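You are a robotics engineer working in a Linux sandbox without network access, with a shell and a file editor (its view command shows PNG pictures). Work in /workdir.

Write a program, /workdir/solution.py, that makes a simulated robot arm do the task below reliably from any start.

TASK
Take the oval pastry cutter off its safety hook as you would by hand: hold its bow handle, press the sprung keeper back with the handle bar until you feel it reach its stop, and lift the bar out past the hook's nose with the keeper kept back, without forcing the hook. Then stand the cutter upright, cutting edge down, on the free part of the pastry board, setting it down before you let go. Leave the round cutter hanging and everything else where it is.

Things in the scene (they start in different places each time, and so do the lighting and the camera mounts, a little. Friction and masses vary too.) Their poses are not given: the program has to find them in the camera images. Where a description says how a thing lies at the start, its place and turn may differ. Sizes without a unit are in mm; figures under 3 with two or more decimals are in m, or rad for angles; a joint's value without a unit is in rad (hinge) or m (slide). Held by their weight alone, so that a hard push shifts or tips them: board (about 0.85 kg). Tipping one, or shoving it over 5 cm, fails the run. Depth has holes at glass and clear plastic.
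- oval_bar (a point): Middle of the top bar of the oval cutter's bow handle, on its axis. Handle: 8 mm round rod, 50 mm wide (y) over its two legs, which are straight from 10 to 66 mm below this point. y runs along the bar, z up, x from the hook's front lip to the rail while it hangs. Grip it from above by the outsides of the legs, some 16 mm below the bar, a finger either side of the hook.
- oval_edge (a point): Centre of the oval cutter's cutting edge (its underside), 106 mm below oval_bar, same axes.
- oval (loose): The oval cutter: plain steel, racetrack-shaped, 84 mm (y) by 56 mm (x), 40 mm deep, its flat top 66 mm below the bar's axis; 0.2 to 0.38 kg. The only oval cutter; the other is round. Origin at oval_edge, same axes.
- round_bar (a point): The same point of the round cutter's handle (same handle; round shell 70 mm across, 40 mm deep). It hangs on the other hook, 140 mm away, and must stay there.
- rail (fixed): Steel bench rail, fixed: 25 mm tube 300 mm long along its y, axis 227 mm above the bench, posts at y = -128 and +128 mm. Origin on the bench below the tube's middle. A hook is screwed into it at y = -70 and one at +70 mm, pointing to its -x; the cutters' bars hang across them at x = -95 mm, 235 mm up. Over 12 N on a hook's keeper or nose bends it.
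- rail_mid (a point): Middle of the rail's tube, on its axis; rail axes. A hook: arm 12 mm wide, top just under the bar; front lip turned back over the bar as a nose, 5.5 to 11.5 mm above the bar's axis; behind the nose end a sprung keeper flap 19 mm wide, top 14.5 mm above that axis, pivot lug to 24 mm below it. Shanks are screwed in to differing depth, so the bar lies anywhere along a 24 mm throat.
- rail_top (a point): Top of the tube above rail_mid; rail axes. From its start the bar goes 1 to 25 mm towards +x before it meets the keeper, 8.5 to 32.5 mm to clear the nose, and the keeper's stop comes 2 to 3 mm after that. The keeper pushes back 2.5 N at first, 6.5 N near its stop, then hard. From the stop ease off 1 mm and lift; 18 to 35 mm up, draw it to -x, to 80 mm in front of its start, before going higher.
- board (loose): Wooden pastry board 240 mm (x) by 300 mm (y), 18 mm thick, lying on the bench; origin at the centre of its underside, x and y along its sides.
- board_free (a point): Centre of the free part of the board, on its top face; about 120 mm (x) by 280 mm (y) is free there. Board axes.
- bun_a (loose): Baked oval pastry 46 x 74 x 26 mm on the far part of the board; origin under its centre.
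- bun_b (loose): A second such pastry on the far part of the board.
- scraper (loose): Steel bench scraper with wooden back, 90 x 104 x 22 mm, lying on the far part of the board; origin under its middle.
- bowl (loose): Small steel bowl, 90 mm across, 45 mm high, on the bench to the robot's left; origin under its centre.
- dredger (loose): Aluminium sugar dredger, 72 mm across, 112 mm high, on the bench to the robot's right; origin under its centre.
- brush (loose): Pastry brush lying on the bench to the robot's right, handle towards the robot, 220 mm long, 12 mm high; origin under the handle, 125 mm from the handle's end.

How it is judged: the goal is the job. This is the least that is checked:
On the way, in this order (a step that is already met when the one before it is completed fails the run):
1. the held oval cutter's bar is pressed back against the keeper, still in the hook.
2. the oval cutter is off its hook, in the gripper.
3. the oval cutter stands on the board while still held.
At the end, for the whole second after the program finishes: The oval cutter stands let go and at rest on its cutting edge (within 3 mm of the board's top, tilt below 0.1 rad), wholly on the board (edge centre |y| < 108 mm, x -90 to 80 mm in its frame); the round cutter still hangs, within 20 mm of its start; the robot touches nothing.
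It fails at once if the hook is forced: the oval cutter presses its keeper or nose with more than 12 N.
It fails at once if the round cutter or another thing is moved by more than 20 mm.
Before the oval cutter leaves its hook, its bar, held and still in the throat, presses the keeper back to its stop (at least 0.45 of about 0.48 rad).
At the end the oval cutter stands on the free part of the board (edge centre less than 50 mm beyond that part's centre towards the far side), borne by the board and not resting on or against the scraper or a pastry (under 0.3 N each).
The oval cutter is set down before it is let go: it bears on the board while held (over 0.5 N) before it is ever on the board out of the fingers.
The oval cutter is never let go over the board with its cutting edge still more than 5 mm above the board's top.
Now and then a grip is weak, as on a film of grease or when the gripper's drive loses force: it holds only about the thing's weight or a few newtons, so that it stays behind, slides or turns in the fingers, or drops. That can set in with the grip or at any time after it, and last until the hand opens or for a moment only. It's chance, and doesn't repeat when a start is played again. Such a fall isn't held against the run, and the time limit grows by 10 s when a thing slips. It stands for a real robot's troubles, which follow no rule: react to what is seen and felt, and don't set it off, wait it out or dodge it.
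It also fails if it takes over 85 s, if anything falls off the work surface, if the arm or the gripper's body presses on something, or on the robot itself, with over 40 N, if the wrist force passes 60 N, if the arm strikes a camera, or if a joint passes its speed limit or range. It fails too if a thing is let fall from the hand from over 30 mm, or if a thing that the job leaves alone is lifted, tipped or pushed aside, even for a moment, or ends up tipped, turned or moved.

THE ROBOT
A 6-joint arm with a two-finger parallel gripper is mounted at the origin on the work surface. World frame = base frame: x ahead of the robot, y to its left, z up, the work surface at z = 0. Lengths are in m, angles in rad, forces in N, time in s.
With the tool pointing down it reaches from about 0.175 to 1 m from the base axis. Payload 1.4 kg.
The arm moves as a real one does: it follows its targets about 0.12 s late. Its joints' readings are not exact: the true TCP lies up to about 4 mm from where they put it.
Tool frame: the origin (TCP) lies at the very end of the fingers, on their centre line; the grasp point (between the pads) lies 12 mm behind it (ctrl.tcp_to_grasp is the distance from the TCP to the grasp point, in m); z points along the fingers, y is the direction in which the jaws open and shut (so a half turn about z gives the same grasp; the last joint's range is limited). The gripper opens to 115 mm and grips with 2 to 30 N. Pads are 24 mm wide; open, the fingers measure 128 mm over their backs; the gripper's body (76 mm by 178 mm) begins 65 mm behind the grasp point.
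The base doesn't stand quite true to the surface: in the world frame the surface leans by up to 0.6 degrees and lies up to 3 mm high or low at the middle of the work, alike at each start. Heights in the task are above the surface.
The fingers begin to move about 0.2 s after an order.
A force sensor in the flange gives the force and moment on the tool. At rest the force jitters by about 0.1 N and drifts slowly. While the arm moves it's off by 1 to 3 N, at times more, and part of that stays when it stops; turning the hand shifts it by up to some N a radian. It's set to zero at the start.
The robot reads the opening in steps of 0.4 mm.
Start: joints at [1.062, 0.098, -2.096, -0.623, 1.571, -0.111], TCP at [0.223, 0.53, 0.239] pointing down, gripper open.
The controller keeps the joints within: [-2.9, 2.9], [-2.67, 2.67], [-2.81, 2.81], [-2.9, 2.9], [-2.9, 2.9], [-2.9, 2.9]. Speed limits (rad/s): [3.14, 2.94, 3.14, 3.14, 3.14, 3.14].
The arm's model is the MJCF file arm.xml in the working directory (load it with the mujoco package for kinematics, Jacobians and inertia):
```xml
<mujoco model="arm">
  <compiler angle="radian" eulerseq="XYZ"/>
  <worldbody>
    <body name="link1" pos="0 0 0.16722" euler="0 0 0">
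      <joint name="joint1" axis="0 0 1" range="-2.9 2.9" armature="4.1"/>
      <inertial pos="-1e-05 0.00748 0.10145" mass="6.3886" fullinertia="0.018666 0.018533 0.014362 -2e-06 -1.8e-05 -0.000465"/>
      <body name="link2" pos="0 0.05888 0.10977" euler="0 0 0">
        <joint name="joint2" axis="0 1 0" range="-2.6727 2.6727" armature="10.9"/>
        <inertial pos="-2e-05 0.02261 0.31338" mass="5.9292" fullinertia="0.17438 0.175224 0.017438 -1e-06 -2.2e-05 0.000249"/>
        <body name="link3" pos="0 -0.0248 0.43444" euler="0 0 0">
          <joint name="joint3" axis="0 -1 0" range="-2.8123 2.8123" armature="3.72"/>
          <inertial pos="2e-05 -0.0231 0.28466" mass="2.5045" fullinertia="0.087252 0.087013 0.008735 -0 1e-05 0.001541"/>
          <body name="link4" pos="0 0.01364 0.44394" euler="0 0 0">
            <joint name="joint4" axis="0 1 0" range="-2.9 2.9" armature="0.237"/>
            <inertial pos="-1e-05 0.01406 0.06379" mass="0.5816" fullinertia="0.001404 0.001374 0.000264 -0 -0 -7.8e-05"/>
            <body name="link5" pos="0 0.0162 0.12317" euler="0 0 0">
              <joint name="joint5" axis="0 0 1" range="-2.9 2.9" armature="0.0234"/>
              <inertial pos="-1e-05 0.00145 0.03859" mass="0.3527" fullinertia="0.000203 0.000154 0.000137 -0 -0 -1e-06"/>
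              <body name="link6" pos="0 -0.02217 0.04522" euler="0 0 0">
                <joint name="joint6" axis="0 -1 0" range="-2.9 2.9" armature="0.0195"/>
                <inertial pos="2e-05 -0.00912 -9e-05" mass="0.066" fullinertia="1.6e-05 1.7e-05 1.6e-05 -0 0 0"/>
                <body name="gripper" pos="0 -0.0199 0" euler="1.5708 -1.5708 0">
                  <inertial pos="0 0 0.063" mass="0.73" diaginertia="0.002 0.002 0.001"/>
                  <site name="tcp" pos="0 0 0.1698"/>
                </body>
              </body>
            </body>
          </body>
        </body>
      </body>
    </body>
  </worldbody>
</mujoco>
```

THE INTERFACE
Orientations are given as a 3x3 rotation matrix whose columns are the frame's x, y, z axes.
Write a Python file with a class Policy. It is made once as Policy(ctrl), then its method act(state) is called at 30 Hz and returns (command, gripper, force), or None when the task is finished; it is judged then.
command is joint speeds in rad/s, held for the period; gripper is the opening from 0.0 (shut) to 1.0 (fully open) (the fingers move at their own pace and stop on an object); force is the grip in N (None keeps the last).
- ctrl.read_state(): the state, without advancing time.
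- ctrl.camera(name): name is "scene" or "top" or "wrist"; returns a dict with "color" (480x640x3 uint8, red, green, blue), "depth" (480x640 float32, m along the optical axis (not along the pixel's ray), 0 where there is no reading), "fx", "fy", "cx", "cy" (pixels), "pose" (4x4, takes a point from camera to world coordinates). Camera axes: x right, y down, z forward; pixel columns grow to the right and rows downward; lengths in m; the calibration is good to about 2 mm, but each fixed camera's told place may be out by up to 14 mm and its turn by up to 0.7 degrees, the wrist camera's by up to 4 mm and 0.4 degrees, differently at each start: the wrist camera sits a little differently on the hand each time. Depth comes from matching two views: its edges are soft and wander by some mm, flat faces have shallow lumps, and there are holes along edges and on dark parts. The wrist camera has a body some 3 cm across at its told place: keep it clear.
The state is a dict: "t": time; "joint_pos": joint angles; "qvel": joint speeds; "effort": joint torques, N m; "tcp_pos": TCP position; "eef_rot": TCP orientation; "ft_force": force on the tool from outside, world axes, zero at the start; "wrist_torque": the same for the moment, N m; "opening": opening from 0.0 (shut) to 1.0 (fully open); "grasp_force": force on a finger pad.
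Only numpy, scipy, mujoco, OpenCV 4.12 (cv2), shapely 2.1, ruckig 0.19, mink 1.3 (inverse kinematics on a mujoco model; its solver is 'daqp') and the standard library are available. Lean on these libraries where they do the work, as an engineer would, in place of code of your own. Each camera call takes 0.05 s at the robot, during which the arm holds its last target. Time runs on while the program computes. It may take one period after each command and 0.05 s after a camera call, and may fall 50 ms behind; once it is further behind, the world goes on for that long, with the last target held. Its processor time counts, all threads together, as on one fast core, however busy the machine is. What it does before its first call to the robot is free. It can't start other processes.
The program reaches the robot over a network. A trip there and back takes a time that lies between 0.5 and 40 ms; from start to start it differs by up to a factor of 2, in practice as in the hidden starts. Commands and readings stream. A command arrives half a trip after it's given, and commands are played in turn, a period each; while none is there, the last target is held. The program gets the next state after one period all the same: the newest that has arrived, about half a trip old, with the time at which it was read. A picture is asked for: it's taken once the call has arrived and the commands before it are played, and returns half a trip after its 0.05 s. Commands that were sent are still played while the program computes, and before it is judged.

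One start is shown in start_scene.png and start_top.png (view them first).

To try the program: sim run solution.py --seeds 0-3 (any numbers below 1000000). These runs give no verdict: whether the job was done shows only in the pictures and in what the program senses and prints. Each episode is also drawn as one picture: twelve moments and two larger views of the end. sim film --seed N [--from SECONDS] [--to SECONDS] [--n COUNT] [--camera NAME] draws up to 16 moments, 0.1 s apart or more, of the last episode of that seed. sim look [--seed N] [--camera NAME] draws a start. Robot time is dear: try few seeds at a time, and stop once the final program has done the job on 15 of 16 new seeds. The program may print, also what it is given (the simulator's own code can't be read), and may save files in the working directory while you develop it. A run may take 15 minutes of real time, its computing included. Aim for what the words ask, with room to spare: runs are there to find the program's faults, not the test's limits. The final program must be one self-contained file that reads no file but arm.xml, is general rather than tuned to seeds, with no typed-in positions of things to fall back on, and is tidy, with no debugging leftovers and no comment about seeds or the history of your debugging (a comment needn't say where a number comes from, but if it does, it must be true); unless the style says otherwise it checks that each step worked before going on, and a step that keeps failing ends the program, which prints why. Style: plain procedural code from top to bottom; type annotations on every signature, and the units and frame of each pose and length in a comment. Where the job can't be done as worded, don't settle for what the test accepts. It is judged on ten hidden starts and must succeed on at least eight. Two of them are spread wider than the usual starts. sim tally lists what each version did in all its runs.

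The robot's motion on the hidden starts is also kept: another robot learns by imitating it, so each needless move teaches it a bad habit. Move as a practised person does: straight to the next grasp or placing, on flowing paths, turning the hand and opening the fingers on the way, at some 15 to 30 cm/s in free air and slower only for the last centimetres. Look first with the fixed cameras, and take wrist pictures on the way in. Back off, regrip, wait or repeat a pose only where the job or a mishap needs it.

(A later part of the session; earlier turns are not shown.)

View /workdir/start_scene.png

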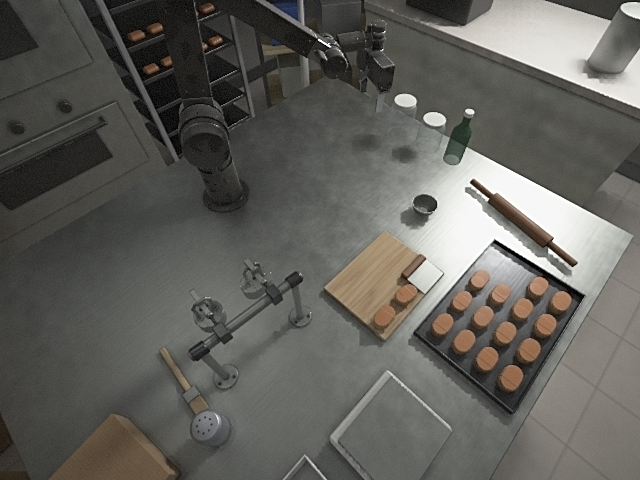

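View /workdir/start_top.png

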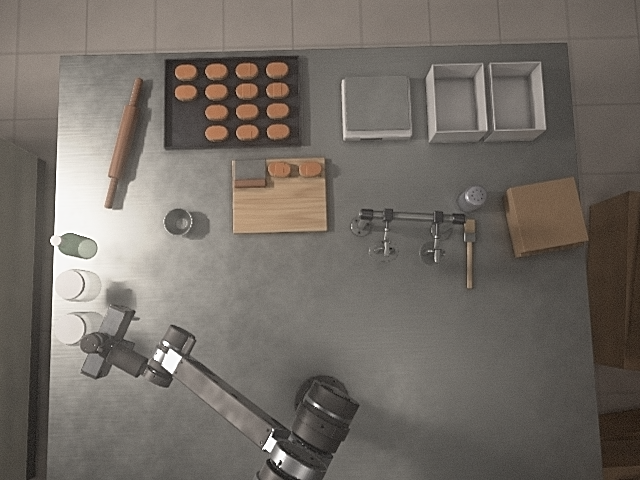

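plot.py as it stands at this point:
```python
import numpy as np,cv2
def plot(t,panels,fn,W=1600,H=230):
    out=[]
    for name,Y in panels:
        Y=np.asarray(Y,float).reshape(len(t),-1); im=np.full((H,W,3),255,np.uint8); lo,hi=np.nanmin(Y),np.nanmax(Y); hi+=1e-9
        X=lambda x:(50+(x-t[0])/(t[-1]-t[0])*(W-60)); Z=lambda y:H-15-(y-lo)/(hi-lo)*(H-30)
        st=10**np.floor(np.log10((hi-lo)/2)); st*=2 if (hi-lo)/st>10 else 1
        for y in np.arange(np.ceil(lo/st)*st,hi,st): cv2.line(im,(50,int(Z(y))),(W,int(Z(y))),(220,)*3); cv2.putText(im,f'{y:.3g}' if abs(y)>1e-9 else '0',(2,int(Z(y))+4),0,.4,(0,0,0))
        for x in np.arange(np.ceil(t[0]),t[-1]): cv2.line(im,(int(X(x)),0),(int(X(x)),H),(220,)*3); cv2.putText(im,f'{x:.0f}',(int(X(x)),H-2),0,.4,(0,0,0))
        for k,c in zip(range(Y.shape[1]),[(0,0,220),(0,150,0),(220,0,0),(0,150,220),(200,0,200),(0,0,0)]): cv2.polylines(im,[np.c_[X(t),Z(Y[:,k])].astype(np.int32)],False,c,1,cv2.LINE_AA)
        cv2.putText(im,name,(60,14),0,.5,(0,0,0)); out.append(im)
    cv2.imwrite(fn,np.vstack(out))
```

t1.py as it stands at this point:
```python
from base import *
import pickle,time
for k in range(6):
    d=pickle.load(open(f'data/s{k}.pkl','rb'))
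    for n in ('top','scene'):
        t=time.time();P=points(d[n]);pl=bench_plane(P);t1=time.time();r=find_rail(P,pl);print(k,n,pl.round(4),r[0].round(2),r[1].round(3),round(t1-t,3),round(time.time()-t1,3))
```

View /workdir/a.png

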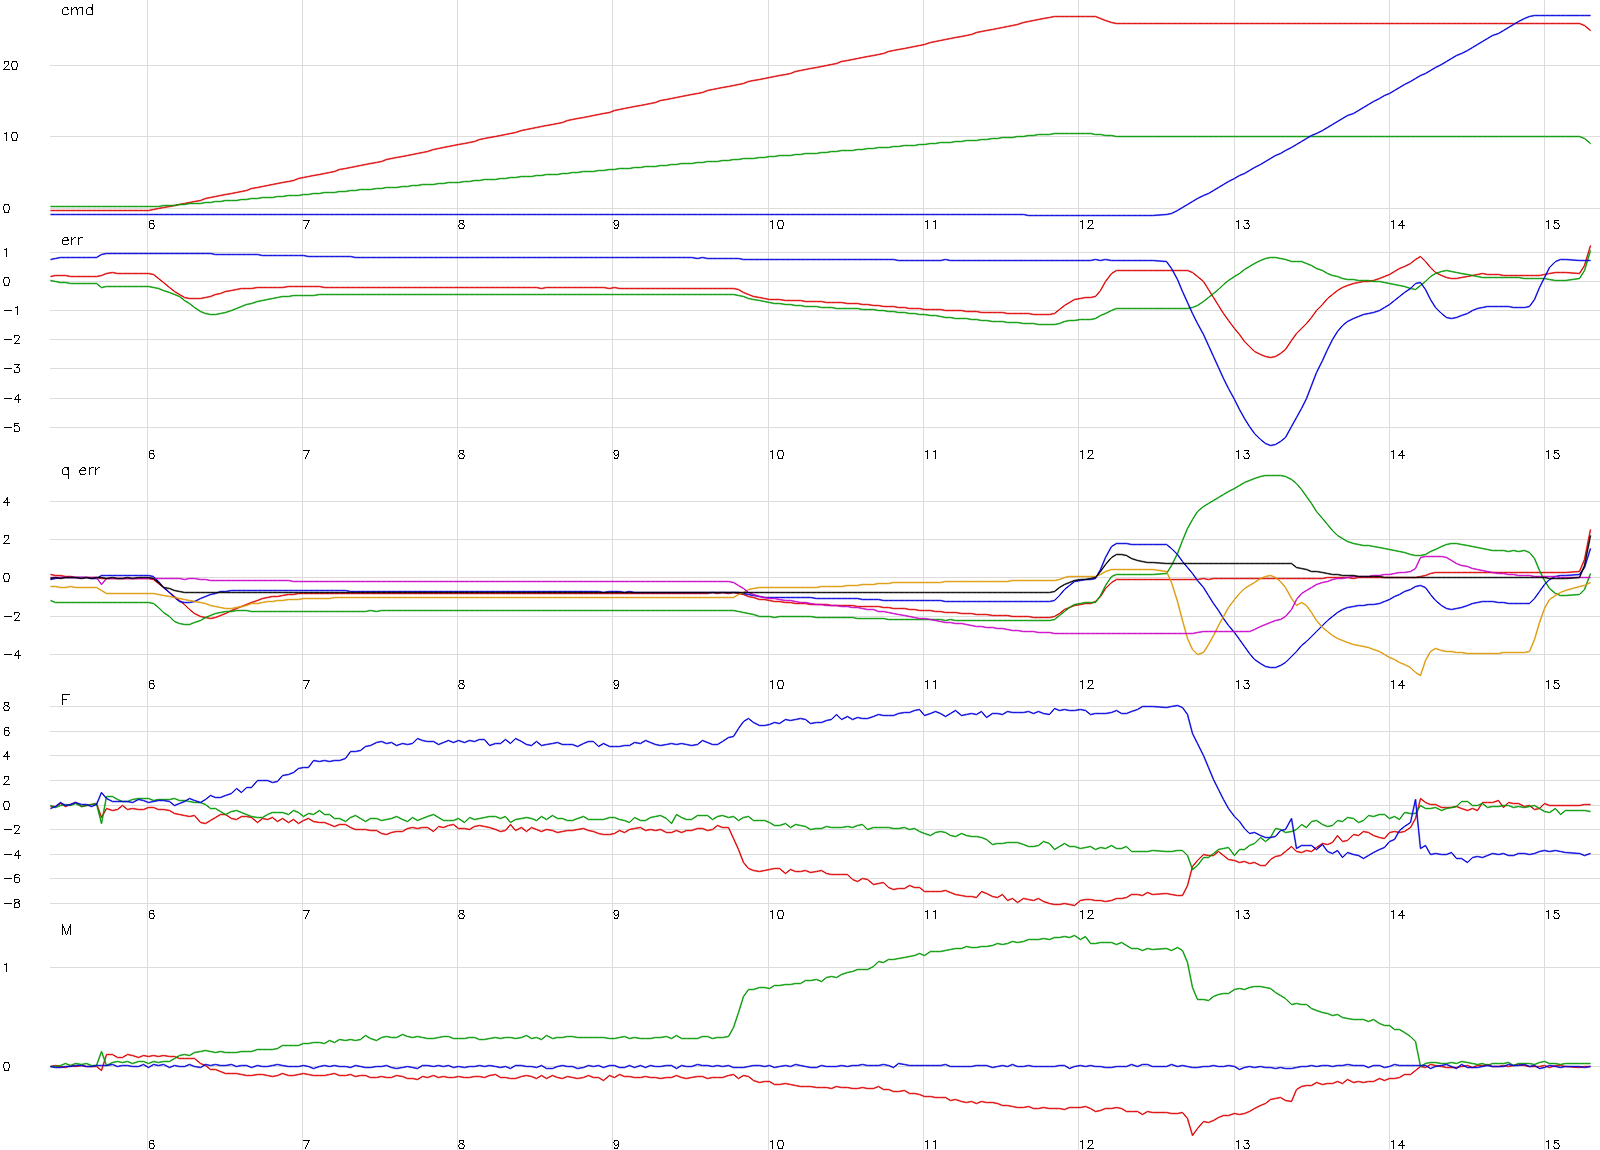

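```bash
cd /workdir; cat > solution.py <<'E'
"""Take the oval pastry cutter off its safety hook and stand it on the pastry board.

Units are m, rad, s and N throughout. A frame is a 4x4 matrix, given in the world frame unless
its comment says otherwise. A pose is the same thing as [x, y, z, yaw, pitch, roll].
  hand frame:   origin at the TCP, x as the tool's x, z from the fingertips back to the wrist.
  cutter frame: origin in the middle of the handle's bar, y along the bar, z up when it stands.
  rail frame:   origin on the bench below the tube's middle, y along it, hooks pointing to -x.
  board frame:  origin in the middle of its top face, x towards the far side, z up.
The steps that move the arm are generators: each yield hands out the command for one period.
"""
from collections.abc import Generator
from dataclasses import dataclass
from typing import Any

import cv2
import mink
import mujoco
import numpy as np
import ruckig
import shapely
from scipy.optimize import least_squares
from scipy.spatial.transform import Rotation

Array = np.ndarray
Command = tuple[Array, float, float]  # joint speeds (rad/s), opening (0 to 1), grip (N)
Step = Generator[Command, None, Any]

DT = 1 / 30  # control period, s
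ATTEMPTS = 5

# Hand.
FULL_OPENING = 0.115  # m between the pads
PASS_OPENING = 0.078  # m between the pads when passing over the handle
PAD_HALF_WIDTH = 0.012  # m, hand x
GRIP_FORCE = 30.0  # N
SENSOR_LEVER = 0.165  # m from the held bar up to the force sensor
TOOL_IN_HAND = np.diag([1.0, -1.0, -1.0])  # the tool's axes in the hand frame

# Cutter; m, cutter frame.
HANDLE_WIDTH = 0.050
ROD_RADIUS = 0.004
HALF_HANDLE = np.array([[0, 0], [0.011, 0], [0.021, -0.010], [0.021, -0.066]])  # rod axis (y, z)
SHELL_TOP, SHELL_EDGE = -0.066, -0.106  # z
OVAL_RADIUS, OVAL_HALF_STRAIGHT, ROUND_RADIUS = 0.028, 0.014, 0.035
GRIP_DEPTH = 0.018  # of the grasp point below the bar

# Rail; m, rail frame.
TUBE_Z, TUBE_RADIUS, TUBE_HALF_LENGTH = 0.227, 0.0125, 0.150
HOOK_Y = 0.070
BAR_X, BAR_Z = -0.095, 0.235
NOSE_TOP_Z = BAR_Z + 0.0115
KEEPER_TRAVEL = 0.010  # of the bar along x, from meeting the keeper to its stop
LIFT_OUT, LEAST_LIFT = 0.027, 0.019  # of the bar above BAR_Z, to be drawn over the nose
DRAWN_X = -0.205  # the bar is drawn out to here
KEEP_OUT = np.array([[-0.19, -0.17], [-0.06, -0.22], [0.07, -0.22],  # (x, y) that a carried
                     [0.07, 0.22], [-0.06, 0.22], [-0.19, 0.17]])  # cutter's bar goes round

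# Board; m.
BOARD_SIZE = np.array([0.240, 0.300])  # board x, y
BOARD_THICKNESS = 0.018
FREE_X = -0.055  # middle of the free part, board x
CARRY_BAR_Z = BAR_Z + LIFT_OUT  # above the bench; the cutting edge then clears the dredger


class Mishap(Exception):
    """A step went wrong in a way that a fresh grip may mend."""


class GiveUp(Exception):
    """The job can't go on."""


@dataclass
class Robot:
    """The link to the robot, the motion under way and the latest readings."""
    ctrl: Any
    joints: mink.Configuration  # commanded joint angles, rad
    tcp_task: mink.FrameTask
    planner: ruckig.Ruckig
    plan: ruckig.InputParameter  # over the hand's pose, world frame
    planned: ruckig.OutputParameter
    state: dict[str, Any]
    camera_told: Array  # the wrist camera as the robot reports it, hand frame
    camera_true: Array  # the same, corrected from the sight of the fingers
    opening: float = FULL_OPENING  # ordered, m


# ---------------------------------------------------------------- frames

def frame(x: float = 0, y: float = 0, z: float = 0,
          yaw: float = 0, pitch: float = 0, roll: float = 0) -> Array:
    """The frame of a pose (m, rad)."""
    result = np.eye(4)
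    result[:3, :3] = Rotation.from_euler("ZYX", [yaw, pitch, roll]).as_matrix()
    result[:3, 3] = x, y, z
    return result


def pose_of(where: Array) -> Array:
    """The pose (m, rad) of a frame."""
    return np.r_[where[:3, 3], Rotation.from_matrix(where[:3, :3]).as_euler("ZYX")]


def into(where: Array, points: Array) -> Array:
    """Points (m) of the parent frame, expressed in the frame `where`."""
    return (points - where[:3, 3]) @ where[:3, :3]


def out_of(where: Array, points: Array) -> Array:
    """Points (m) of the frame `where`, expressed in its parent frame."""
    return points @ where[:3, :3].T + where[:3, 3]


def tilt_of(where: Array) -> float:
    """Angle (rad) between a frame's z and its parent's."""
    return float(np.arccos(np.clip(where[2, 2], -1, 1)))


def thinned(points: Array, count: int) -> Array:
    """About `count` of the points, evenly picked."""
    return points[::max(1, len(points) // count)]


# ---------------------------------------------------------------- seeing

def cloud(picture: dict[str, Any], camera: Array, stride: int = 1) -> Array:
    """The depth picture's points (m), in the frame that `camera` is given in."""
    depth = picture["depth"][::stride, ::stride]
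    rows, columns = np.nonzero(depth)
    rays = np.c_[(columns * stride - picture["cx"]) / picture["fx"],
                 (rows * stride - picture["cy"]) / picture["fy"], np.ones(len(rows))]
    return out_of(camera, rays * depth[rows, columns, None])


def fit_bench(points: Array) -> Array:
    """The bench plane z = a x + b y + c as [a, b, c], from world points (m)."""
    near = thinned(points[(abs(points[:, 2]) < 0.05) & (abs(points[:, 0] - 0.4) < 0.35)
                          & (abs(points[:, 1]) < 0.6)], 4000)
    basis = np.c_[near[:, :2], np.ones(len(near))]
    plane = np.array([0, 0, np.median(near[:, 2])])
    for tolerance in (0.015, 0.010, 0.007, 0.005):  # m
        on_it = abs(near[:, 2] - basis @ plane) < tolerance
        plane = np.linalg.lstsq(basis[on_it], near[on_it, 2], rcond=None)[0]
    return plane


def find_rail(points: Array, bench: Array) -> Array | None:
    """The rail's rough pose (world), by matching its plan view to a fixed camera's points."""
    cell, corner, shape = 0.01, np.array([0.15, -0.75]), (80, 150)  # map of the bench; m, world
    height = points[:, 2] - points[:, :2] @ bench[:2] - bench[2]  # m above the bench
    maps = []
    for lowest in (TUBE_Z - 0.022, BAR_Z + SHELL_TOP - 0.024):
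        cells = ((points[(height > lowest) & (height < 0.27), :2] - corner) // cell).astype(int)
        cells = cells[((cells >= 0) & (cells < shape)).all(axis=1)]
        maps.append(np.zeros(shape, np.float32))
        maps[-1][cells[:, 0], cells[:, 1]] = 1
    offsets = np.stack(np.mgrid[-20:21, -20:21], axis=-1) * cell
    best_score, best = 0.8, None
    for yaw in np.arange(-1.2, 1.21, 0.08):
        x, y = np.moveaxis(offsets @ frame(yaw=yaw)[:2, :2], -1, 0)  # m, rail frame
        tube = np.exp(-(x / TUBE_RADIUS) ** 2) * (abs(y) < TUBE_HALF_LENGTH)
        empty = (abs(y) < 0.19) & (abs(x) < 0.05) & ((x > 0.025) | (abs(y) > 0.16))
        shells = np.hypot(x - BAR_X, abs(y) - HOOK_Y) < ROUND_RADIUS
        kernels = tube / tube.sum() - empty / empty.sum(), 0.6 * shells / shells.sum()
        score = sum(cv2.filter2D(seen, -1, kernel, borderType=cv2.BORDER_CONSTANT)
                    for seen, kernel in zip(maps, kernels))
        peak = np.unravel_index(score.argmax(), shape)
        if score[peak] > best_score:
            best_score = score[peak]
            best = np.r_[corner + (np.array(peak) + 0.5) * cell, 0, yaw, 0, 0]
    return best


def find_board(picture: dict[str, Any], camera: Array, bench: Array) -> Array | None:
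    """The board's pose (world): the wood-coloured rectangle of its size, lying low."""
    colour = cv2.blur(picture["color"], (3, 3)).astype(np.float32)
    wood = colour[..., 0] - colour[..., 2] > 0.22 * colour[..., 0] + 4
    wood = cv2.morphologyEx(wood.astype(np.uint8), cv2.MORPH_OPEN, np.ones((7, 7), np.uint8))
    wood = cv2.morphologyEx(wood, cv2.MORPH_CLOSE, np.ones((7, 7), np.uint8))
    normal = np.r_[-bench[:2], 1]
    drop = bench[2] + BOARD_THICKNESS - normal @ camera[:3, 3]  # m from camera to the board's top
    best_misfit, best = 0.022, None  # m
    for outline in cv2.findContours(wood, cv2.RETR_EXTERNAL, cv2.CHAIN_APPROX_SIMPLE)[0]:
        pixels = (outline[:, 0] - [picture["cx"], picture["cy"]]) / [picture["fx"], picture["fy"]]
        rays = np.c_[pixels, np.ones(len(pixels))] @ camera[:3, :3].T
        rim = camera[:3, 3] + rays * (drop / (rays @ normal))[:, None]  # m, world
        centre, sides, degrees = cv2.minAreaRect(rim[:, :2].astype(np.float32))
        misfit = abs(np.sort(sides) - BOARD_SIZE).max()
        if misfit < best_misfit and abs(rim[:, 0] - 0.45).max() < 0.45:
            yaw = np.radians((degrees + 90 * (sides[0] > sides[1]) + 90) % 180 - 90)
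            best_misfit, best = misfit, np.r_[centre, BOARD_THICKNESS, yaw, 0, 0]
    return best


def survey(robot: Robot) -> tuple[Array, Array]:
    """The rough frames of the rail and the board, from the fixed cameras."""
    rails, boards = [], []
    for name in ("scene", "top"):
        picture = robot.ctrl.camera(name)
        points = cloud(picture, picture["pose"])
        bench = fit_bench(points)
        rails.append(find_rail(points, bench))
        boards.append(find_board(picture, picture["pose"], bench))
    frames = []
    for name, poses in (("rail", rails), ("board", boards)):
        poses = [pose for pose in poses if pose is not None]
        if not poses:
            raise GiveUp(f"neither fixed camera shows the {name}")
        agreeing = [pose for pose in poses if np.linalg.norm((pose - poses[-1])[:2]) < 0.07]
        frames.append(frame(*np.mean(agreeing, axis=0)))
    return frames[0], frames[1]


def calibrate_wrist_camera(robot: Robot) -> None:
    """Shift the wrist camera's mount so that the open pads are seen where they are."""
    picture = robot.ctrl.camera("wrist")
    robot.state = robot.ctrl.read_state()
    robot.camera_told = np.linalg.inv(hand_frame(robot)) @ picture["pose"]
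    points = cloud(picture, robot.camera_told)  # m, hand frame
    points = points[abs(points[:, 2] - 0.026) < 0.014]
    pads = [points[abs(points[:, 1] - side * FULL_OPENING / 2) < 0.012] for side in (-1, 1)]
    if min(map(len, pads)) < 100:
        raise GiveUp("the wrist camera doesn't show the fingers")
    x = np.mean([np.percentile(pad[:, 0], 90) for pad in pads]) - PAD_HALF_WIDTH
    y = np.mean([np.median(pad[abs(pad[:, 0] - x) < 0.006, 1]) for pad in pads])
    robot.camera_true = frame(-x, -y) @ robot.camera_told


def wrist_view(robot: Robot) -> tuple[dict[str, Any], Array, Array]:
    """A wrist picture, the hand's frame then, and the world points (m) that aren't the hand."""
    picture = robot.ctrl.camera("wrist")
    hand = picture["pose"] @ np.linalg.inv(robot.camera_told)
    points = cloud(picture, robot.camera_true, stride=2)  # m, hand frame
    x, y, z = points.T
    finger = (abs(x) < 0.018) & (z > -0.006) & (abs(y) > gap(robot) / 2 - 0.002) \
        & (abs(y) < gap(robot) / 2 + 0.02)
    return picture, hand, out_of(hand, points[~finger & (z < 0.05)])


def refine_rail(points: Array, rail: Array) -> Array:
    """The rail's frame fitted to world points (m): x, z and yaw by the tube, y by the hooks."""
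    points = points[abs(points[:, 2] - BAR_Z) < 0.03]
    for rough in (True, False):
        x, y, z = into(rail, points).T
        tube = (abs(x) < (0.05 if rough else 0.016)) & (abs(y) < 0.108) & (z > TUBE_Z - 0.01)
        if not rough:
            tube &= abs(abs(y) - HOOK_Y) > 0.018  # leaves out the hooks' clamps
        if tube.sum() < 60:
            raise GiveUp("the wrist camera doesn't show the rail's tube")
        x, y, z = thinned(np.c_[x, y, z - TUBE_Z][tube], 400).T
        shift, slope, rise = least_squares(
            lambda p: np.hypot(x - p[0] - p[1] * y, z - p[2]) - TUBE_RADIUS,
            [np.median(x), 0, np.median(z) - 0.011], loss="soft_l1", f_scale=0.001, max_nfev=12).x
        rail = rail @ frame(shift, 0, rise, -slope)
        x, y, z = into(rail, points).T
        nose = (abs(x - BAR_X) < 0.03) & (abs(z - NOSE_TOP_Z) < 0.004)
        hooks = [y[nose & (abs(y - at) < 0.05)] - at for at in (-HOOK_Y, HOOK_Y)]
        shifts = [np.median(hook) for hook in hooks if len(hook) > 15]
        if not shifts:
            raise GiveUp("the wrist camera doesn't show the hooks")
        rail = rail @ frame(y=np.mean(shifts))
    return rail


def oval_outline_distance(x: Array, y: Array) -> Array:
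    """Signed distance (m) of (x, y) in the cutter frame from the oval shell's outline."""
    return np.hypot(x, np.maximum(abs(y) - OVAL_HALF_STRAIGHT, 0)) - OVAL_RADIUS


def ovalness(points: Array, cutter: Array) -> float:
    """From -1 if world points (m) show a round top at this cutter frame to 1 for an oval one."""
    x, y, z = into(cutter, points).T
    top = abs(z - SHELL_TOP) < 0.003
    oval, circle = oval_outline_distance(x[top], y[top]), np.hypot(x[top], y[top]) - ROUND_RADIUS
    only_oval = np.sum((oval < 0) & (circle > 0.002))
    only_round = np.sum((circle < 0) & (oval > 0.002))
    return (only_oval - only_round) / (only_oval + only_round + 10)


def cutter_distances(points: Array) -> tuple[Array, Array]:
    """Signed distances (m) of points in the cutter frame from the shell and from the handle."""
    x, y, z = points.T
    side = oval_outline_distance(x, y)
    face = np.maximum(z - SHELL_TOP, SHELL_EDGE - z)
    shell = np.hypot(np.maximum(side, 0), np.maximum(face, 0)) \
        + np.minimum(np.maximum(side, face), 0)
    rods = np.diff(HALF_HANDLE, axis=0)
    reach = np.c_[abs(y), z][:, None] - HALF_HANDLE[:-1]
    along = np.clip((reach * rods).sum(axis=2) / (rods ** 2).sum(axis=1), 0, 1)
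    across = ((reach - along[..., None] * rods) ** 2).sum(axis=2).min(axis=1)
    return shell, np.sqrt(across + x ** 2) - ROD_RADIUS


def fit_cutter(points: Array, cutter: Array, reach: float) -> Array | None:
    """The cutter's frame fitted to the world points within `reach` (m) of a guess, if it fits."""
    points = points[np.linalg.norm(into(cutter, points) - [0, 0, -0.055], axis=1) < 0.07 + reach]
    for band, scale in ((reach, reach / 4), (0.005, 0.001)):  # m
        local = into(cutter, points)
        shell, handle = cutter_distances(local)
        near = np.r_[thinned(local[(abs(shell) < band) & (shell < handle)], 200),
                     thinned(local[(handle < band) & (handle < shell)], 150)]
        if len(near) < 100:
            return None
        fit = least_squares(lambda p: np.minimum(*cutter_distances(into(frame(*p), near))),
                            np.zeros(6), x_scale=[1, 1, 1, 20, 20, 20],
                            loss="soft_l1", f_scale=scale, max_nfev=10)
        cutter = cutter @ frame(*fit.x)
    shell, handle = cutter_distances(into(cutter, points))
    seen = np.sum(abs(shell) < 0.002) > 150 and np.sum(abs(handle) < 0.002) > 30
    return cutter if seen and np.median(abs(fit.fun)) < 0.0013 else None


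def without_hook(points: Array, hook: Array) -> Array:
    """World points (m) less those of the hook whose frame is at its bar's resting place."""
    x, y, z = into(hook, points).T
    return points[(abs(y) > 0.0115) | (z < -0.032) | (x < -0.045)]


def keeper_x(points: Array, hook: Array) -> float:
    """Where the bar meets the keeper (m, hook x), from the back of the nose and keeper's top."""
    x, y, z = into(hook, points).T
    top = (abs(y) < 0.008) & (abs(z - 0.0135) < 0.0055) & (abs(x) < 0.05)
    if top.sum() < 20:
        raise GiveUp("the wrist camera doesn't show the hook's keeper")
    return np.percentile(x[top], 98) - 0.0075


# ---------------------------------------------------------------- moving

def connect(ctrl: Any) -> Robot:
    """Set up the kinematics and the trajectory planner at the robot's present pose."""
    cv2.setNumThreads(1)
    joints = mink.Configuration(mujoco.MjModel.from_xml_path("arm.xml"))
    robot = Robot(ctrl, joints, mink.FrameTask("tcp", "site", 1.0, 0.3), ruckig.Ruckig(6, DT),
                  ruckig.InputParameter(6), ruckig.OutputParameter(6), ctrl.read_state(),
                  np.eye(4), np.eye(4))
    joints.update(robot.state["joint_pos"])
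    robot.plan.current_position = pose_of(hand_frame(robot)).tolist()
    robot.plan.max_acceleration = [0.8] * 3 + [4.0] * 3  # m/s^2, rad/s^2
    robot.plan.max_jerk = [6.0] * 3 + [25.0] * 3  # m/s^3, rad/s^3
    return robot


def hand_frame(robot: Robot) -> Array:
    """The hand's frame as measured."""
    hand = np.eye(4)
    hand[:3, :3], hand[:3, 3] = robot.state["eef_rot"] @ TOOL_IN_HAND, robot.state["tcp_pos"]
    return hand


def gap(robot: Robot) -> float:
    """The measured distance between the pads, m."""
    return robot.state["opening"] * FULL_OPENING


def tick(robot: Robot) -> Step:
    """Follow the plan for one period; returns whether it is finished."""
    result = robot.planner.update(robot.plan, robot.planned)
    robot.planned.pass_to_input(robot.plan)
    tool = frame(*robot.planned.new_position)
    tool[:3, :3] = tool[:3, :3] @ TOOL_IN_HAND
    robot.tcp_task.set_target(mink.SE3.from_matrix(tool))
    before = robot.joints.q
    for _ in range(2):
        speeds = mink.solve_ik(robot.joints, [robot.tcp_task], DT, "daqp", damping=1e-8)
        robot.joints.integrate_inplace(speeds, DT)
    yield (robot.joints.q - before) / DT, robot.opening / FULL_OPENING, GRIP_FORCE
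    return result == ruckig.Result.Finished


def aim(robot: Robot, hand: Array, speed: float, sink: float = 0) -> None:
    """Bend the motion towards a hand frame, at `speed` and arriving with `sink` down (m/s)."""
    goal = pose_of(hand)
    way = abs(goal - robot.plan.current_position)[:3]
    shares = np.maximum(way / max(np.linalg.norm(way), 1e-9), 0.5)
    robot.plan.control_interface = ruckig.ControlInterface.Position
    robot.plan.target_position = goal.tolist()
    robot.plan.target_velocity = [0, 0, -sink, 0, 0, 0]
    robot.plan.max_velocity = (speed * shares).tolist() + [1.4, 0.8, 0.8]


def remaining(robot: Robot) -> float:
    """The distance (m) still to go to the place aimed at."""
    return np.linalg.norm(np.subtract(robot.plan.target_position, robot.plan.current_position)[:3])


def move(robot: Robot, hand: Array, speed: float, blend: float = 0, sink: float = 0) -> Step:
    """Go to a hand frame at `speed` (m/s), handing over to the next move `blend` (m) short."""
    aim(robot, hand, speed, sink)
    while not (yield from tick(robot)) and remaining(robot) >= blend:
        if robot.opening == 0:
            check_held(robot)


def drive(robot: Robot, velocity: Array) -> Step:
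    """One period at a velocity of the hand (m/s, world)."""
    robot.plan.control_interface = ruckig.ControlInterface.Velocity
    robot.plan.target_velocity = [*velocity, 0, 0, 0]
    yield from tick(robot)


def halt(robot: Robot, seconds: float) -> Step:
    """Come to rest; returns the mean force (N, world) over the last few periods."""
    forces = []
    for _ in range(round(seconds / DT)):
        yield from drive(robot, np.zeros(3))
        forces.append(robot.state["ft_force"])
    return np.mean(forces[-3:], axis=0)


def check_held(robot: Robot) -> None:
    """Raise a mishap unless the pads are on the handle's legs."""
    if abs(gap(robot) - HANDLE_WIDTH) > 0.006:
        raise Mishap("the handle is not between the pads")


def open_hand(robot: Robot) -> Step:
    """Open the fingers until they are clear of the handle."""
    robot.opening = PASS_OPENING
    for _ in range(round(2 / DT)):
        yield from drive(robot, np.zeros(3))
        if gap(robot) > PASS_OPENING - 0.012:
            return
    raise GiveUp("the fingers don't open")


# ---------------------------------------------------------------- the steps of the job

def grip_frame(robot: Robot, cutter: Array, pitch: float = 0) -> Array:
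    """The hand's frame that holds the cutter by its legs, leaning by `pitch` (rad) about y."""
    return cutter @ frame(z=-GRIP_DEPTH, pitch=pitch) @ frame(z=-robot.ctrl.tcp_to_grasp)


def approach_hook(robot: Robot, rail: Array) -> Step:
    """Fly in over the oval cutter, looking on the way.

    Returns the frames of the rail, the hook (rail axes, at the bar's resting place) and the
    cutter, and where the bar meets the keeper (m, hook x).
    """
    robot.opening = PASS_OPENING
    start, lookout = pose_of(hand_frame(robot)), rail @ frame(BAR_X - 0.01, 0.02, 0.335)
    way = pose_of(lookout) - start
    share = min(0.4, 0.15 / np.linalg.norm(way[:2]))
    yield from move(robot, frame(*(start + way * [share, share, 0.85, share, 0, 0])), 0.28, 0.06)
    yield from move(robot, lookout, 0.28, blend=0.075)

    points = wrist_view(robot)[2]
    rail = refine_rail(points, rail)
    sides = -HOOK_Y, HOOK_Y
    votes = [ovalness(points, rail @ frame(BAR_X, y, BAR_Z)) for y in sides]
    on_rail = frame(BAR_X, sides[np.argmax(votes)], BAR_Z)
    yield from move(robot, rail @ on_rail @ frame(z=0.035), 0.22, blend=0.022)

    points = wrist_view(robot)[2]
    rail = refine_rail(points, rail)
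    hook = rail @ on_rail
    yield from tick(robot)
    cutter = fit_cutter(without_hook(points, hook), hook, 0.010)
    if cutter is None or ovalness(points, hook) < 0.3:
        raise GiveUp("no oval cutter is seen on the hook")
    return rail, hook, cutter, keeper_x(points, hook)


def grasp(robot: Robot, hand: Array) -> Step:
    """Slide the open fingers down to a hand frame and close them on the handle."""
    aim(robot, hand, 0.14)
    free = robot.state["ft_force"]
    while not (yield from tick(robot)):
        if np.linalg.norm(robot.state["ft_force"] - free) > 10:
            raise Mishap("the fingers met something on their way to the handle")
    robot.opening = 0
    gripping = 0
    for _ in range(round(1.5 / DT)):
        yield from tick(robot)
        gripping = gripping + 1 if robot.state["grasp_force"] > GRIP_FORCE / 2 else 0
        if gripping == 3:
            return check_held(robot)
    raise Mishap("the grip doesn't build up")


def press_keeper(robot: Robot, hook: Array, free_travel: float) -> Step:
    """Push the bar along the throat until the keeper is felt to reach its stop.

    The keeper is expected `free_travel` (m, hook x) ahead. The bar rides just above the hook's
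    arm, so that no drag hides the keeper's force.
    """
    axes, start = hook[:3, :3], robot.state["tcp_pos"]
    wrench = []
    for _ in range(4):
        yield from drive(robot, np.zeros(3))
        wrench.append([robot.state["ft_force"], robot.state["wrist_torque"]])
    force_zero, torque_zero = np.mean(wrench, axis=0)
    stop = free_travel + KEEPER_TRAVEL  # expected; m of travel
    travels, pushes = [], []  # m along hook x; N against it
    for period in range(round(12 / DT)):
        check_held(robot)
        travel, _, rise = (robot.state["tcp_pos"] - start) @ axes
        force = (robot.state["ft_force"] - force_zero) @ axes
        torque = (robot.state["wrist_torque"] - torque_zero) @ axes
        push = (2 * torque[1] / SENSOR_LEVER - force[0]) / 3  # the moment is the steadier reading
        travels.append(travel)
        pushes.append(push)
        if period > 10:
            # The spring adds under 0.45 N per mm; only the stop adds more.
            spring = np.mean(pushes[-10:-4]) + 450 * (travel - np.mean(travels[-10:-4]))
            if push > 6.5 and push > max(spring, *pushes[:-4]) + 0.6 or push > 9.5:
                if travel < stop - 0.004:
                    raise Mishap("the bar is blocked before the keeper's stop")
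                return
        if travel > stop + 0.003 or travel > stop - 0.004 and max(pushes[-5:]) < 3:
            raise Mishap("the handle gives way in the fingers before the keeper's stop")
        speed = np.clip(2.5 * (stop - 0.0025 - travel), 0.002, min(0.02, 0.002 + 0.05 * period * DT))
        yield from drive(robot, axes @ [speed, 0, 3 * (0.0005 - rise)])
    raise Mishap("the keeper's stop was not felt in time")


def lift_past_nose(robot: Robot, hook: Array) -> Step:
    """From the keeper's stop, ease off and lift the bar out between nose and keeper."""
    axes, start, pressed = hook[:3, :3], robot.state["tcp_pos"], robot.state["ft_force"]
    for period in range(round(6 / DT)):
        check_held(robot)
        travel, _, rise = (robot.state["tcp_pos"] - start) @ axes  # m, hook axes
        force = (robot.state["ft_force"] - pressed) @ axes
        if rise > LIFT_OUT - 0.008:
            return
        if force[2] < -9 or force[0] < -3:
            raise Mishap("the bar catches on its way past the nose")
        # The keeper leans back, so there is more room behind the bar as it rises.
        wanted = -0.001 + 0.2 * np.clip(rise, 0, 0.008)
        ease_off = -0.010 if period < 3 else 3 * (wanted - travel)
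        lift = 0 if period < 3 else np.clip(0.008 + 3 * rise, 0.008, 0.04)
        yield from drive(robot, axes @ [ease_off, 0, lift])
    raise Mishap("the bar doesn't rise")


def draw_off_hook(robot: Robot, hook: Array, in_hand: Array) -> Step:
    """See that the bar has come up above the nose, then draw it off the hook.

    `in_hand` is the cutter's frame in the hand frame; returns it as now seen.
    """
    bar = into(hook, (hand_frame(robot) @ in_hand)[:3, 3])  # m, hook frame
    raised = frame(z=LIFT_OUT - bar[2]) @ hand_frame(robot)
    yield from move(robot, raised, 0.05, blend=0.001)
    _, hand, points = wrist_view(robot)
    cutter = fit_cutter(without_hook(points, hook), hand @ in_hand, 0.015)
    if cutter is None:
        raise Mishap("the cutter has not come up with the hand")
    in_hand = np.linalg.inv(hand) @ cutter
    bar = into(hook, (raised @ in_hand)[:3, 3])
    if bar[2] < LEAST_LIFT or tilt_of(cutter) > 0.3:
        raise Mishap("the cutter has slipped while being lifted")
    drawn = frame(*hook[:3, :3] @ [DRAWN_X - BAR_X - bar[0], -bar[1], 0]) @ raised
    yield from move(robot, drawn, 0.18, blend=0.028)
    return in_hand


def route(rail: Array, start: Array, goal: Array) -> Array:
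    """Corners (x, y in m, world) of the short way from start to goal round the rail's front."""
    keep_out = shapely.Polygon(out_of(rail, np.c_[KEEP_OUT, np.zeros(len(KEEP_OUT))])[:, :2])
    front = np.array(keep_out.exterior.coords)[[0, 1, 4, 5]]
    body = keep_out.buffer(-0.01)
    ways = [front[list(corners)] for corners in ((), (0,), (3,), (1,), (2,), (0, 1), (3, 2))]
    lines = [shapely.LineString([start, *way, goal]) for way in ways]
    return ways[np.argmin([line.length + 20 * line.intersection(body).length for line in lines])]


def place_frame(board: Array, in_hand: Array, height: float) -> Array:
    """The hand's frame that has the cutter upright, `height` (m) over the board's free part."""
    return board @ frame(FREE_X, 0, height - SHELL_EDGE) @ np.linalg.inv(in_hand)


def carry(robot: Robot, rail: Array, board: Array, in_hand: Array) -> Step:
    """Carry the cutter to the board and look at both; returns their frames as now seen."""
    over = place_frame(board, in_hand, CARRY_BAR_Z + SHELL_EDGE - BOARD_THICKNESS - 0.015)
    start = pose_of(frame(*robot.plan.target_position))
    for corner in route(rail, start[:2], over[:2, 3]):
        yield from move(robot, frame(*corner, *start[2:]), 0.26, blend=0.05)
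    yield from move(robot, over, 0.26, blend=0.07)
    aim(robot, place_frame(board, in_hand, 0.04), 0.22)
    while remaining(robot) > 0.085:
        yield from tick(robot)
        check_held(robot)

    picture, hand, points = wrist_view(robot)
    x, y, z = into(board, points).T
    top = (abs(x - FREE_X) < 0.04) & (abs(y) < 0.11) & (abs(z) < 0.012)
    if top.sum() < 100:
        raise GiveUp("the board is not where the fixed cameras showed it")
    top_z = np.median(points[top, 2])  # m, world
    seen = find_board(picture, hand @ robot.camera_true, np.r_[0, 0, top_z - BOARD_THICKNESS])
    pose = pose_of(board) if seen is None else seen
    board = frame(*pose[:2], top_z, pose[3])
    yield from tick(robot)
    cutter = fit_cutter(points, hand @ in_hand, 0.02)
    return board, in_hand if cutter is None else np.linalg.inv(hand) @ cutter


def set_down(robot: Robot, board: Array, in_hand: Array) -> Step:
    """Lower the cutter until the board is felt to bear it."""
    sink = 0.015  # m/s
    yield from move(robot, place_frame(board, in_hand, 0.035), 0.18, blend=0.025)
    yield from move(robot, place_frame(board, in_hand, 0.007), 0.10, blend=0.001, sink=sink)
    lowest = place_frame(board, in_hand, -0.008)[2, 3]  # m, world z of the TCP
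    lifts = [robot.state["ft_force"][2]]  # N, up
    while robot.plan.current_position[2] > lowest:
        yield from drive(robot, np.r_[0, 0, -sink])
        check_held(robot)
        lifts.append(robot.state["ft_force"][2])
        hanging = np.median(lifts[-12:])
        if lifts[-1] > hanging + 2.5 and (yield from halt(robot, 0.2))[2] > hanging + 2.5:
            return
    yield from halt(robot, 0.2)
    _, hand, points = wrist_view(robot)
    cutter = fit_cutter(points, hand @ in_hand, 0.02)
    if cutter is None or into(board, cutter[:3, 3])[2] + SHELL_EDGE > 0.003:
        raise GiveUp("the board is not felt under the cutter")


def let_go(robot: Robot, board: Array, in_hand: Array) -> Step:
    """Open, withdraw along the fingers and see that the cutter stands on the free part."""
    expected = hand_frame(robot) @ in_hand
    yield from open_hand(robot)
    yield from move(robot, hand_frame(robot) @ frame(z=0.07), 0.2)
    cutter = fit_cutter(wrist_view(robot)[2], expected, 0.015)
    if cutter is None:
        raise Mishap("the cutter is not where it was set down")
    x, y, z = into(board, out_of(cutter, np.r_[0, 0, SHELL_EDGE]))  # m, board frame
    if tilt_of(cutter) > 0.1 or abs(x - FREE_X) > 0.03 or abs(y) > 0.09 or abs(z) > 0.006:
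        raise Mishap("the cutter doesn't stand on the board's free part")


def take_off_hook(robot: Robot, hook: Array, cutter: Array, meets_keeper: float) -> Step:
    """Grip the hanging cutter and get it off its hook; returns its frame in the hand frame."""
    bar = into(hook, cutter[:3, 3])  # m, hook frame
    yield from grasp(robot, grip_frame(robot, hook @ frame(*bar)))
    in_hand = np.linalg.inv(hand_frame(robot)) @ cutter
    if bar[0] < meets_keeper + KEEPER_TRAVEL and bar[2] < 0.008:
        yield from press_keeper(robot, hook, meets_keeper - bar[0])
        yield from lift_past_nose(robot, hook)
    return (yield from draw_off_hook(robot, hook, in_hand))


def job(robot: Robot) -> Step:
    """The whole task."""
    calibrate_wrist_camera(robot)
    rail, board = survey(robot)
    rail, hook, cutter, meets_keeper = yield from approach_hook(robot, rail)
    in_hand = yield from take_off_hook(robot, hook, cutter, meets_keeper)
    board, in_hand = yield from carry(robot, rail, board, in_hand)
    yield from set_down(robot, board, in_hand)
    yield from let_go(robot, board, in_hand)
    print("Done: the oval cutter stands on the board.")


class Policy:
    """Plays the job's commands, one per period."""

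    def __init__(self, ctrl: Any) -> None:
        self.robot = connect(ctrl)
        self.commands = job(self.robot)

    def act(self, state: dict[str, Any]) -> Command | None:
        self.robot.state = state
        try:
            return next(self.commands, None)
        except (GiveUp, Mishap) as reason:
            print(f"Stopped: {reason}.")
            return None
E
cat > devtail.py <<'E'

# ---- development wrapper: logging and fault injection
import pickle, time, traceback, os
FAULT = None
LOG=[]; EV=[]; PICS=[]; PH=['']; T0={}
def _wrap(name):
    f=globals()[name]
    def g(robot,*a,**k):
        EV.append((name,robot.state['t'],a)); PH[0]=name; T0.setdefault(name,robot.state['t'])
        try: r=yield from f(robot,*a,**k)
        except Exception as e:
            EV.append(('EXC '+name,robot.state['t'],repr(e))); raise
        EV.append(('end '+name,robot.state['t'],r)); return r
    globals()[name]=g
for _n in 'approach_hook grasp press_keeper lift_past_nose draw_off_hook carry set_down let_go regain_at_hook find_fallen pick_up'.split():
    if _n in globals(): _wrap(_n)
class _C:
    def __init__(s,c): s.c=c; s.tcp_to_grasp=c.tcp_to_grasp
    def read_state(s): return s.c.read_state()
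    def camera(s,n):
        p=s.c.camera(n); PICS.append((n,PH[0],LOG[-1][0] if LOG else 0,p,LOG[-1][22] if LOG else 1)); return p
_P=Policy
class Policy(_P):
    def __init__(s,ctrl): super().__init__(_C(ctrl)); s.fault=None
    def act(s,st):
        try: r=super().act(st)
        except Exception: traceback.print_exc(file=__import__('sys').stdout); r=None
        R=s.robot
        LOG.append(np.r_[st['t'],R.plan.current_position,st['tcp_pos'],st['ft_force'],st['wrist_torque'],st['joint_pos'],st['opening'],st['grasp_force']])
        if r is not None and FAULT: r=FAULT(s,st,r)
        if r is None:
            tag=f"{TAG}_{int(PICS[1][3]['pose'][0,3]*1e5)%1000:03d}"
            print(tag,' '.join(f'{e[0]}@{e[1]:.1f}' for e in EV if not e[0].startswith('end')))
            pickle.dump(dict(log=np.array(LOG),ev=EV,pics=PICS,told=R.camera_told,true=R.camera_true),open(f'data/{tag}.pkl','wb'))
        return r
E
cat > dev.sh <<'E'
#!/bin/bash
# usage: dev.sh TAG SEEDS [extra python]
cd /workdir; (cat solution.py devtail.py; echo "TAG='$1'"; echo "$3") > dev.py; sim run dev.py --seeds $2
E
chmod +x dev.sh
cat > t5.py <<'E'
from solution import *
import pickle,time
np.set_printoptions(precision=4,suppress=True,linewidth=200)
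for k in range(6):
    d=pickle.load(open(f'data/s{k}.pkl','rb'))
    for n in ('top','scene'):
        p=d[n];t=time.time();P=cloud(p,p['pose']);b=fit_bench(P);r=find_rail(P,b);t1=time.time();B=find_board(p,p['pose'],b);print(k,n,r,B,round(t1-t,3),round(time.time()-t1,3))
for f in ('p261','p-268'):
    rail,pics,*_=pickle.load(open(f'data/{f}.pkl','rb')); rail=frame(*rail)
    for p,s in pics[:2]:
        t=time.time();P=cloud(p,p['pose'],2); r=refine_rail(P,rail);t1=time.time()
        v=[ovalness(P,r@frame(BAR_X,y,BAR_Z)) for y in (-.07,.07)]; h=r@frame(BAR_X,(-.07,.07)[np.argmax(v)],BAR_Z)
        t2=time.time();c=fit_cutter(without_hook(P,h),h,.01);t3=time.time()
        print(pose_of(r),np.round(v,2),None if c is None else pose_of(np.linalg.inv(h)@c),keeper_x(P,h),round(t1-t,3),round(t3-t2,3))
E
OMP_NUM_THREADS=1 python t5.py
```

```text
0 top [ 0.545  0.255  0.    -0.4    0.     0.   ] [ 0.5139 -0.0882  0.018   0.0857  0.      0.    ] 0.082 0.004
0 scene [ 0.535  0.255  0.    -0.4    0.     0.   ] [ 0.5065 -0.0929  0.018   0.0896  0.      0.    ] 0.064 0.002
1 top [ 0.475 -0.115  0.     0.08   0.     0.   ] [ 0.5182  0.2499  0.018  -0.1414  0.      0.    ] 0.07 0.001
1 scene [ 0.475 -0.105  0.     0.08   0.     0.   ] [ 0.5208  0.2602  0.018  -0.1345  0.      0.    ] 0.067 0.001
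2 top [ 0.635 -0.245  0.     0.4    0.     0.   ] [ 0.6206  0.3051  0.018  -0.0199  0.      0.    ] 0.062 0.002
2 scene [ 0.645 -0.265  0.     0.4    0.     0.   ] [ 0.6433  0.2761  0.018  -0.0612  0.      0.    ] 0.064 0.002
3 top [0.585 0.295 0.    0.24  0.    0.   ] [ 0.5745 -0.171   0.018  -0.1782  0.      0.    ] 0.062 0.001
3 scene [0.555 0.315 0.    0.24  0.    0.   ] [ 0.5577 -0.1628  0.018  -0.1766  0.      0.    ] 0.063 0.002
4 top [0.535 0.325 0.    0.32  0.    0.   ] [ 0.5543 -0.1369  0.018  -0.1406  0.      0.    ] 0.061 0.001
4 scene [0.535 0.325 0.    0.4   0.    0.   ] [ 0.5661 -0.1422  0.018  -0.1276  0.      0.    ] 0.062 0.002
5 top [ 0.645 -0.215  0.     0.24   0.     0.   ] [ 0.6068  0.2018  0.018  -0.1952  0.      0.    ] 0.061 0.001
5 scene [ 0.645 -0.215  0.     0.32   0.     0.   ] [ 0.6112  0.1959  0.018  -0.1765  0.      0.    ] 0.061 0.002
[ 0.5383  0.2624  0.0026 -0.3444  0.      0.    ] [ 0.88 -0.81] [-0.0015 -0.0011  0.0008 -0.0829  0.0106  0.009 ] 0.02131706926143082 0.007 0.019
[ 0.5353  0.2615  0.0031 -0.3437  0.      0.    ] [ 0.92 -0.91] [-0.0002  0.001   0.0009  0.0135  0.0099  0.0025] 0.02294495076391849 0.006 0.017
[ 0.6418 -0.2655 -0.001   0.3638  0.      0.    ] [-0.78  0.86] [ 0.0001 -0.0016  0.0017  0.0109  0.0102  0.0031] 0.018347357593261837 0.007 0.021
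[ 0.6415 -0.267  -0.0006  0.3602  0.      0.    ] [-0.89  0.9 ] [-0.0005 -0.0007  0.0018  0.0138  0.0056  0.0122] 0.018864508838270375 0.006 0.018
```

```bash
cd /workdir; sed -i 's/98) - 0.0075/98) - 0.008/' solution.py; ./dev.sh a 0-2
cat > an.py <<'E'
from solution import *
from plot import plot
import pickle,sys,glob
np.set_printoptions(precision=4,suppress=True,linewidth=200)
def show(f,a='press_keeper',b='end draw_off_hook',out='a.png'):
    D=pickle.load(open(f,'rb'));L=D['log'];ev=D['ev']
    hook=[e for e in ev if e[0]=='end approach_hook'][0][2][1];A=hook[:3,:3]
    t0=[e[1] for e in ev if e[0]==a][0]; t1=([e[1] for e in ev if e[0]==b]+[L[-1,0]])[0]
    L=L[(L[:,0]>=t0-.3)&(L[:,0]<=t1)]; z=L[10]
    F=(L[:,10:13]-z[10:13])@A;M=(L[:,13:16]-z[13:16])@A;P=(L[:,7:10]-z[7:10])@A*1e3;C=(L[:,1:4]-z[7:10])@A*1e3
    plot(L[:,0],[(f+' x meas,cmd',np.c_[P[:,0],C[:,0]]),('y z meas, z cmd',np.clip(np.c_[P[:,1:],C[:,2]],-3,3)),('-Fx,Fy,Fz,My/l',np.c_[-F[:,0],F[:,1:],M[:,1]/.165])],out,W=900,H=260)
    return cv2.imread(out)
if __name__=='__main__':
    fs=sorted(glob.glob(f'data/{sys.argv[1]}_*.pkl'))
    ims=[show(f,'press_keeper','end lift_past_nose') for f in fs]
    if len(ims)%2: ims.append(ims[0]*0)
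    cv2.imwrite('a.png',np.vstack([np.hstack(ims[i:i+2]) for i in range(0,len(ims),2)]))
E
python an.py a
```

View /workdir/a.png

```text
seed 0: ran (2.85 s, 0.09 s of it while the program computed)
  peaks (forces smoothed over 0.04 s; joint_speed as a share of its limit): {'wrist_N': 1.43, 'joint_speed': 0.29}
  printed:
    Stopped: the wrist camera doesn't show the hooks.
    a_756 approach_hook@0.1 EXC approach_hook@1.5
seed 1: ran (18.12 s, 0.09 s of it while the program computed)
  peaks (forces smoothed over 0.04 s; joint_speed as a share of its limit): {'wrist_N': 10.75, 'joint_speed': 0.24}
  printed:
    Done: the oval cutter stands on the board.
    a_346 approach_hook@0.1 grasp@4.2 press_keeper@5.5 lift_past_nose@9.0 draw_off_hook@10.3 carry@11.2 set_down@13.9 let_go@15.6
seed 2: ran (15.39 s, 0.09 s of it while the program computed)
  peaks (forces smoothed over 0.04 s; joint_speed as a share of its limit): {'wrist_N': 15.23, 'joint_speed': 0.2}
  printed:
    Done: the oval cutter stands on the board.
    a_414 approach_hook@0.1 grasp@2.2 press_keeper@3.4 lift_past_nose@6.8 draw_off_hook@8.0 carry@8.9 set_down@11.0 let_go@12.9
seed 0 drawn, picture: /workdir/pics/film_15_0.png
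seed 1 drawn, picture: /workdir/pics/film_15_1.png
seed 2 drawn, picture: /workdir/pics/film_15_2.png
3 run
Traceback (most recent call last):
  File "/workdir/an.py", line 15, in <module>
    ims=[show(f,'press_keeper','end lift_past_nose') for f in fs]
         ~~~~^^^^^^^^^^^^^^^^^^^^^^^^^^^^^^^^^^^^^^^
  File "/workdir/an.py", line 7, in show
    hook=[e for e in ev if e[0]=='end approach_hook'][0][2][1];A=hook[:3,:3]
         ~~~~~~~~~~~~~~~~~~~~~~~~~~~~~~~~~~~~~~~~~~~~^^^
IndexError: list index out of range
```

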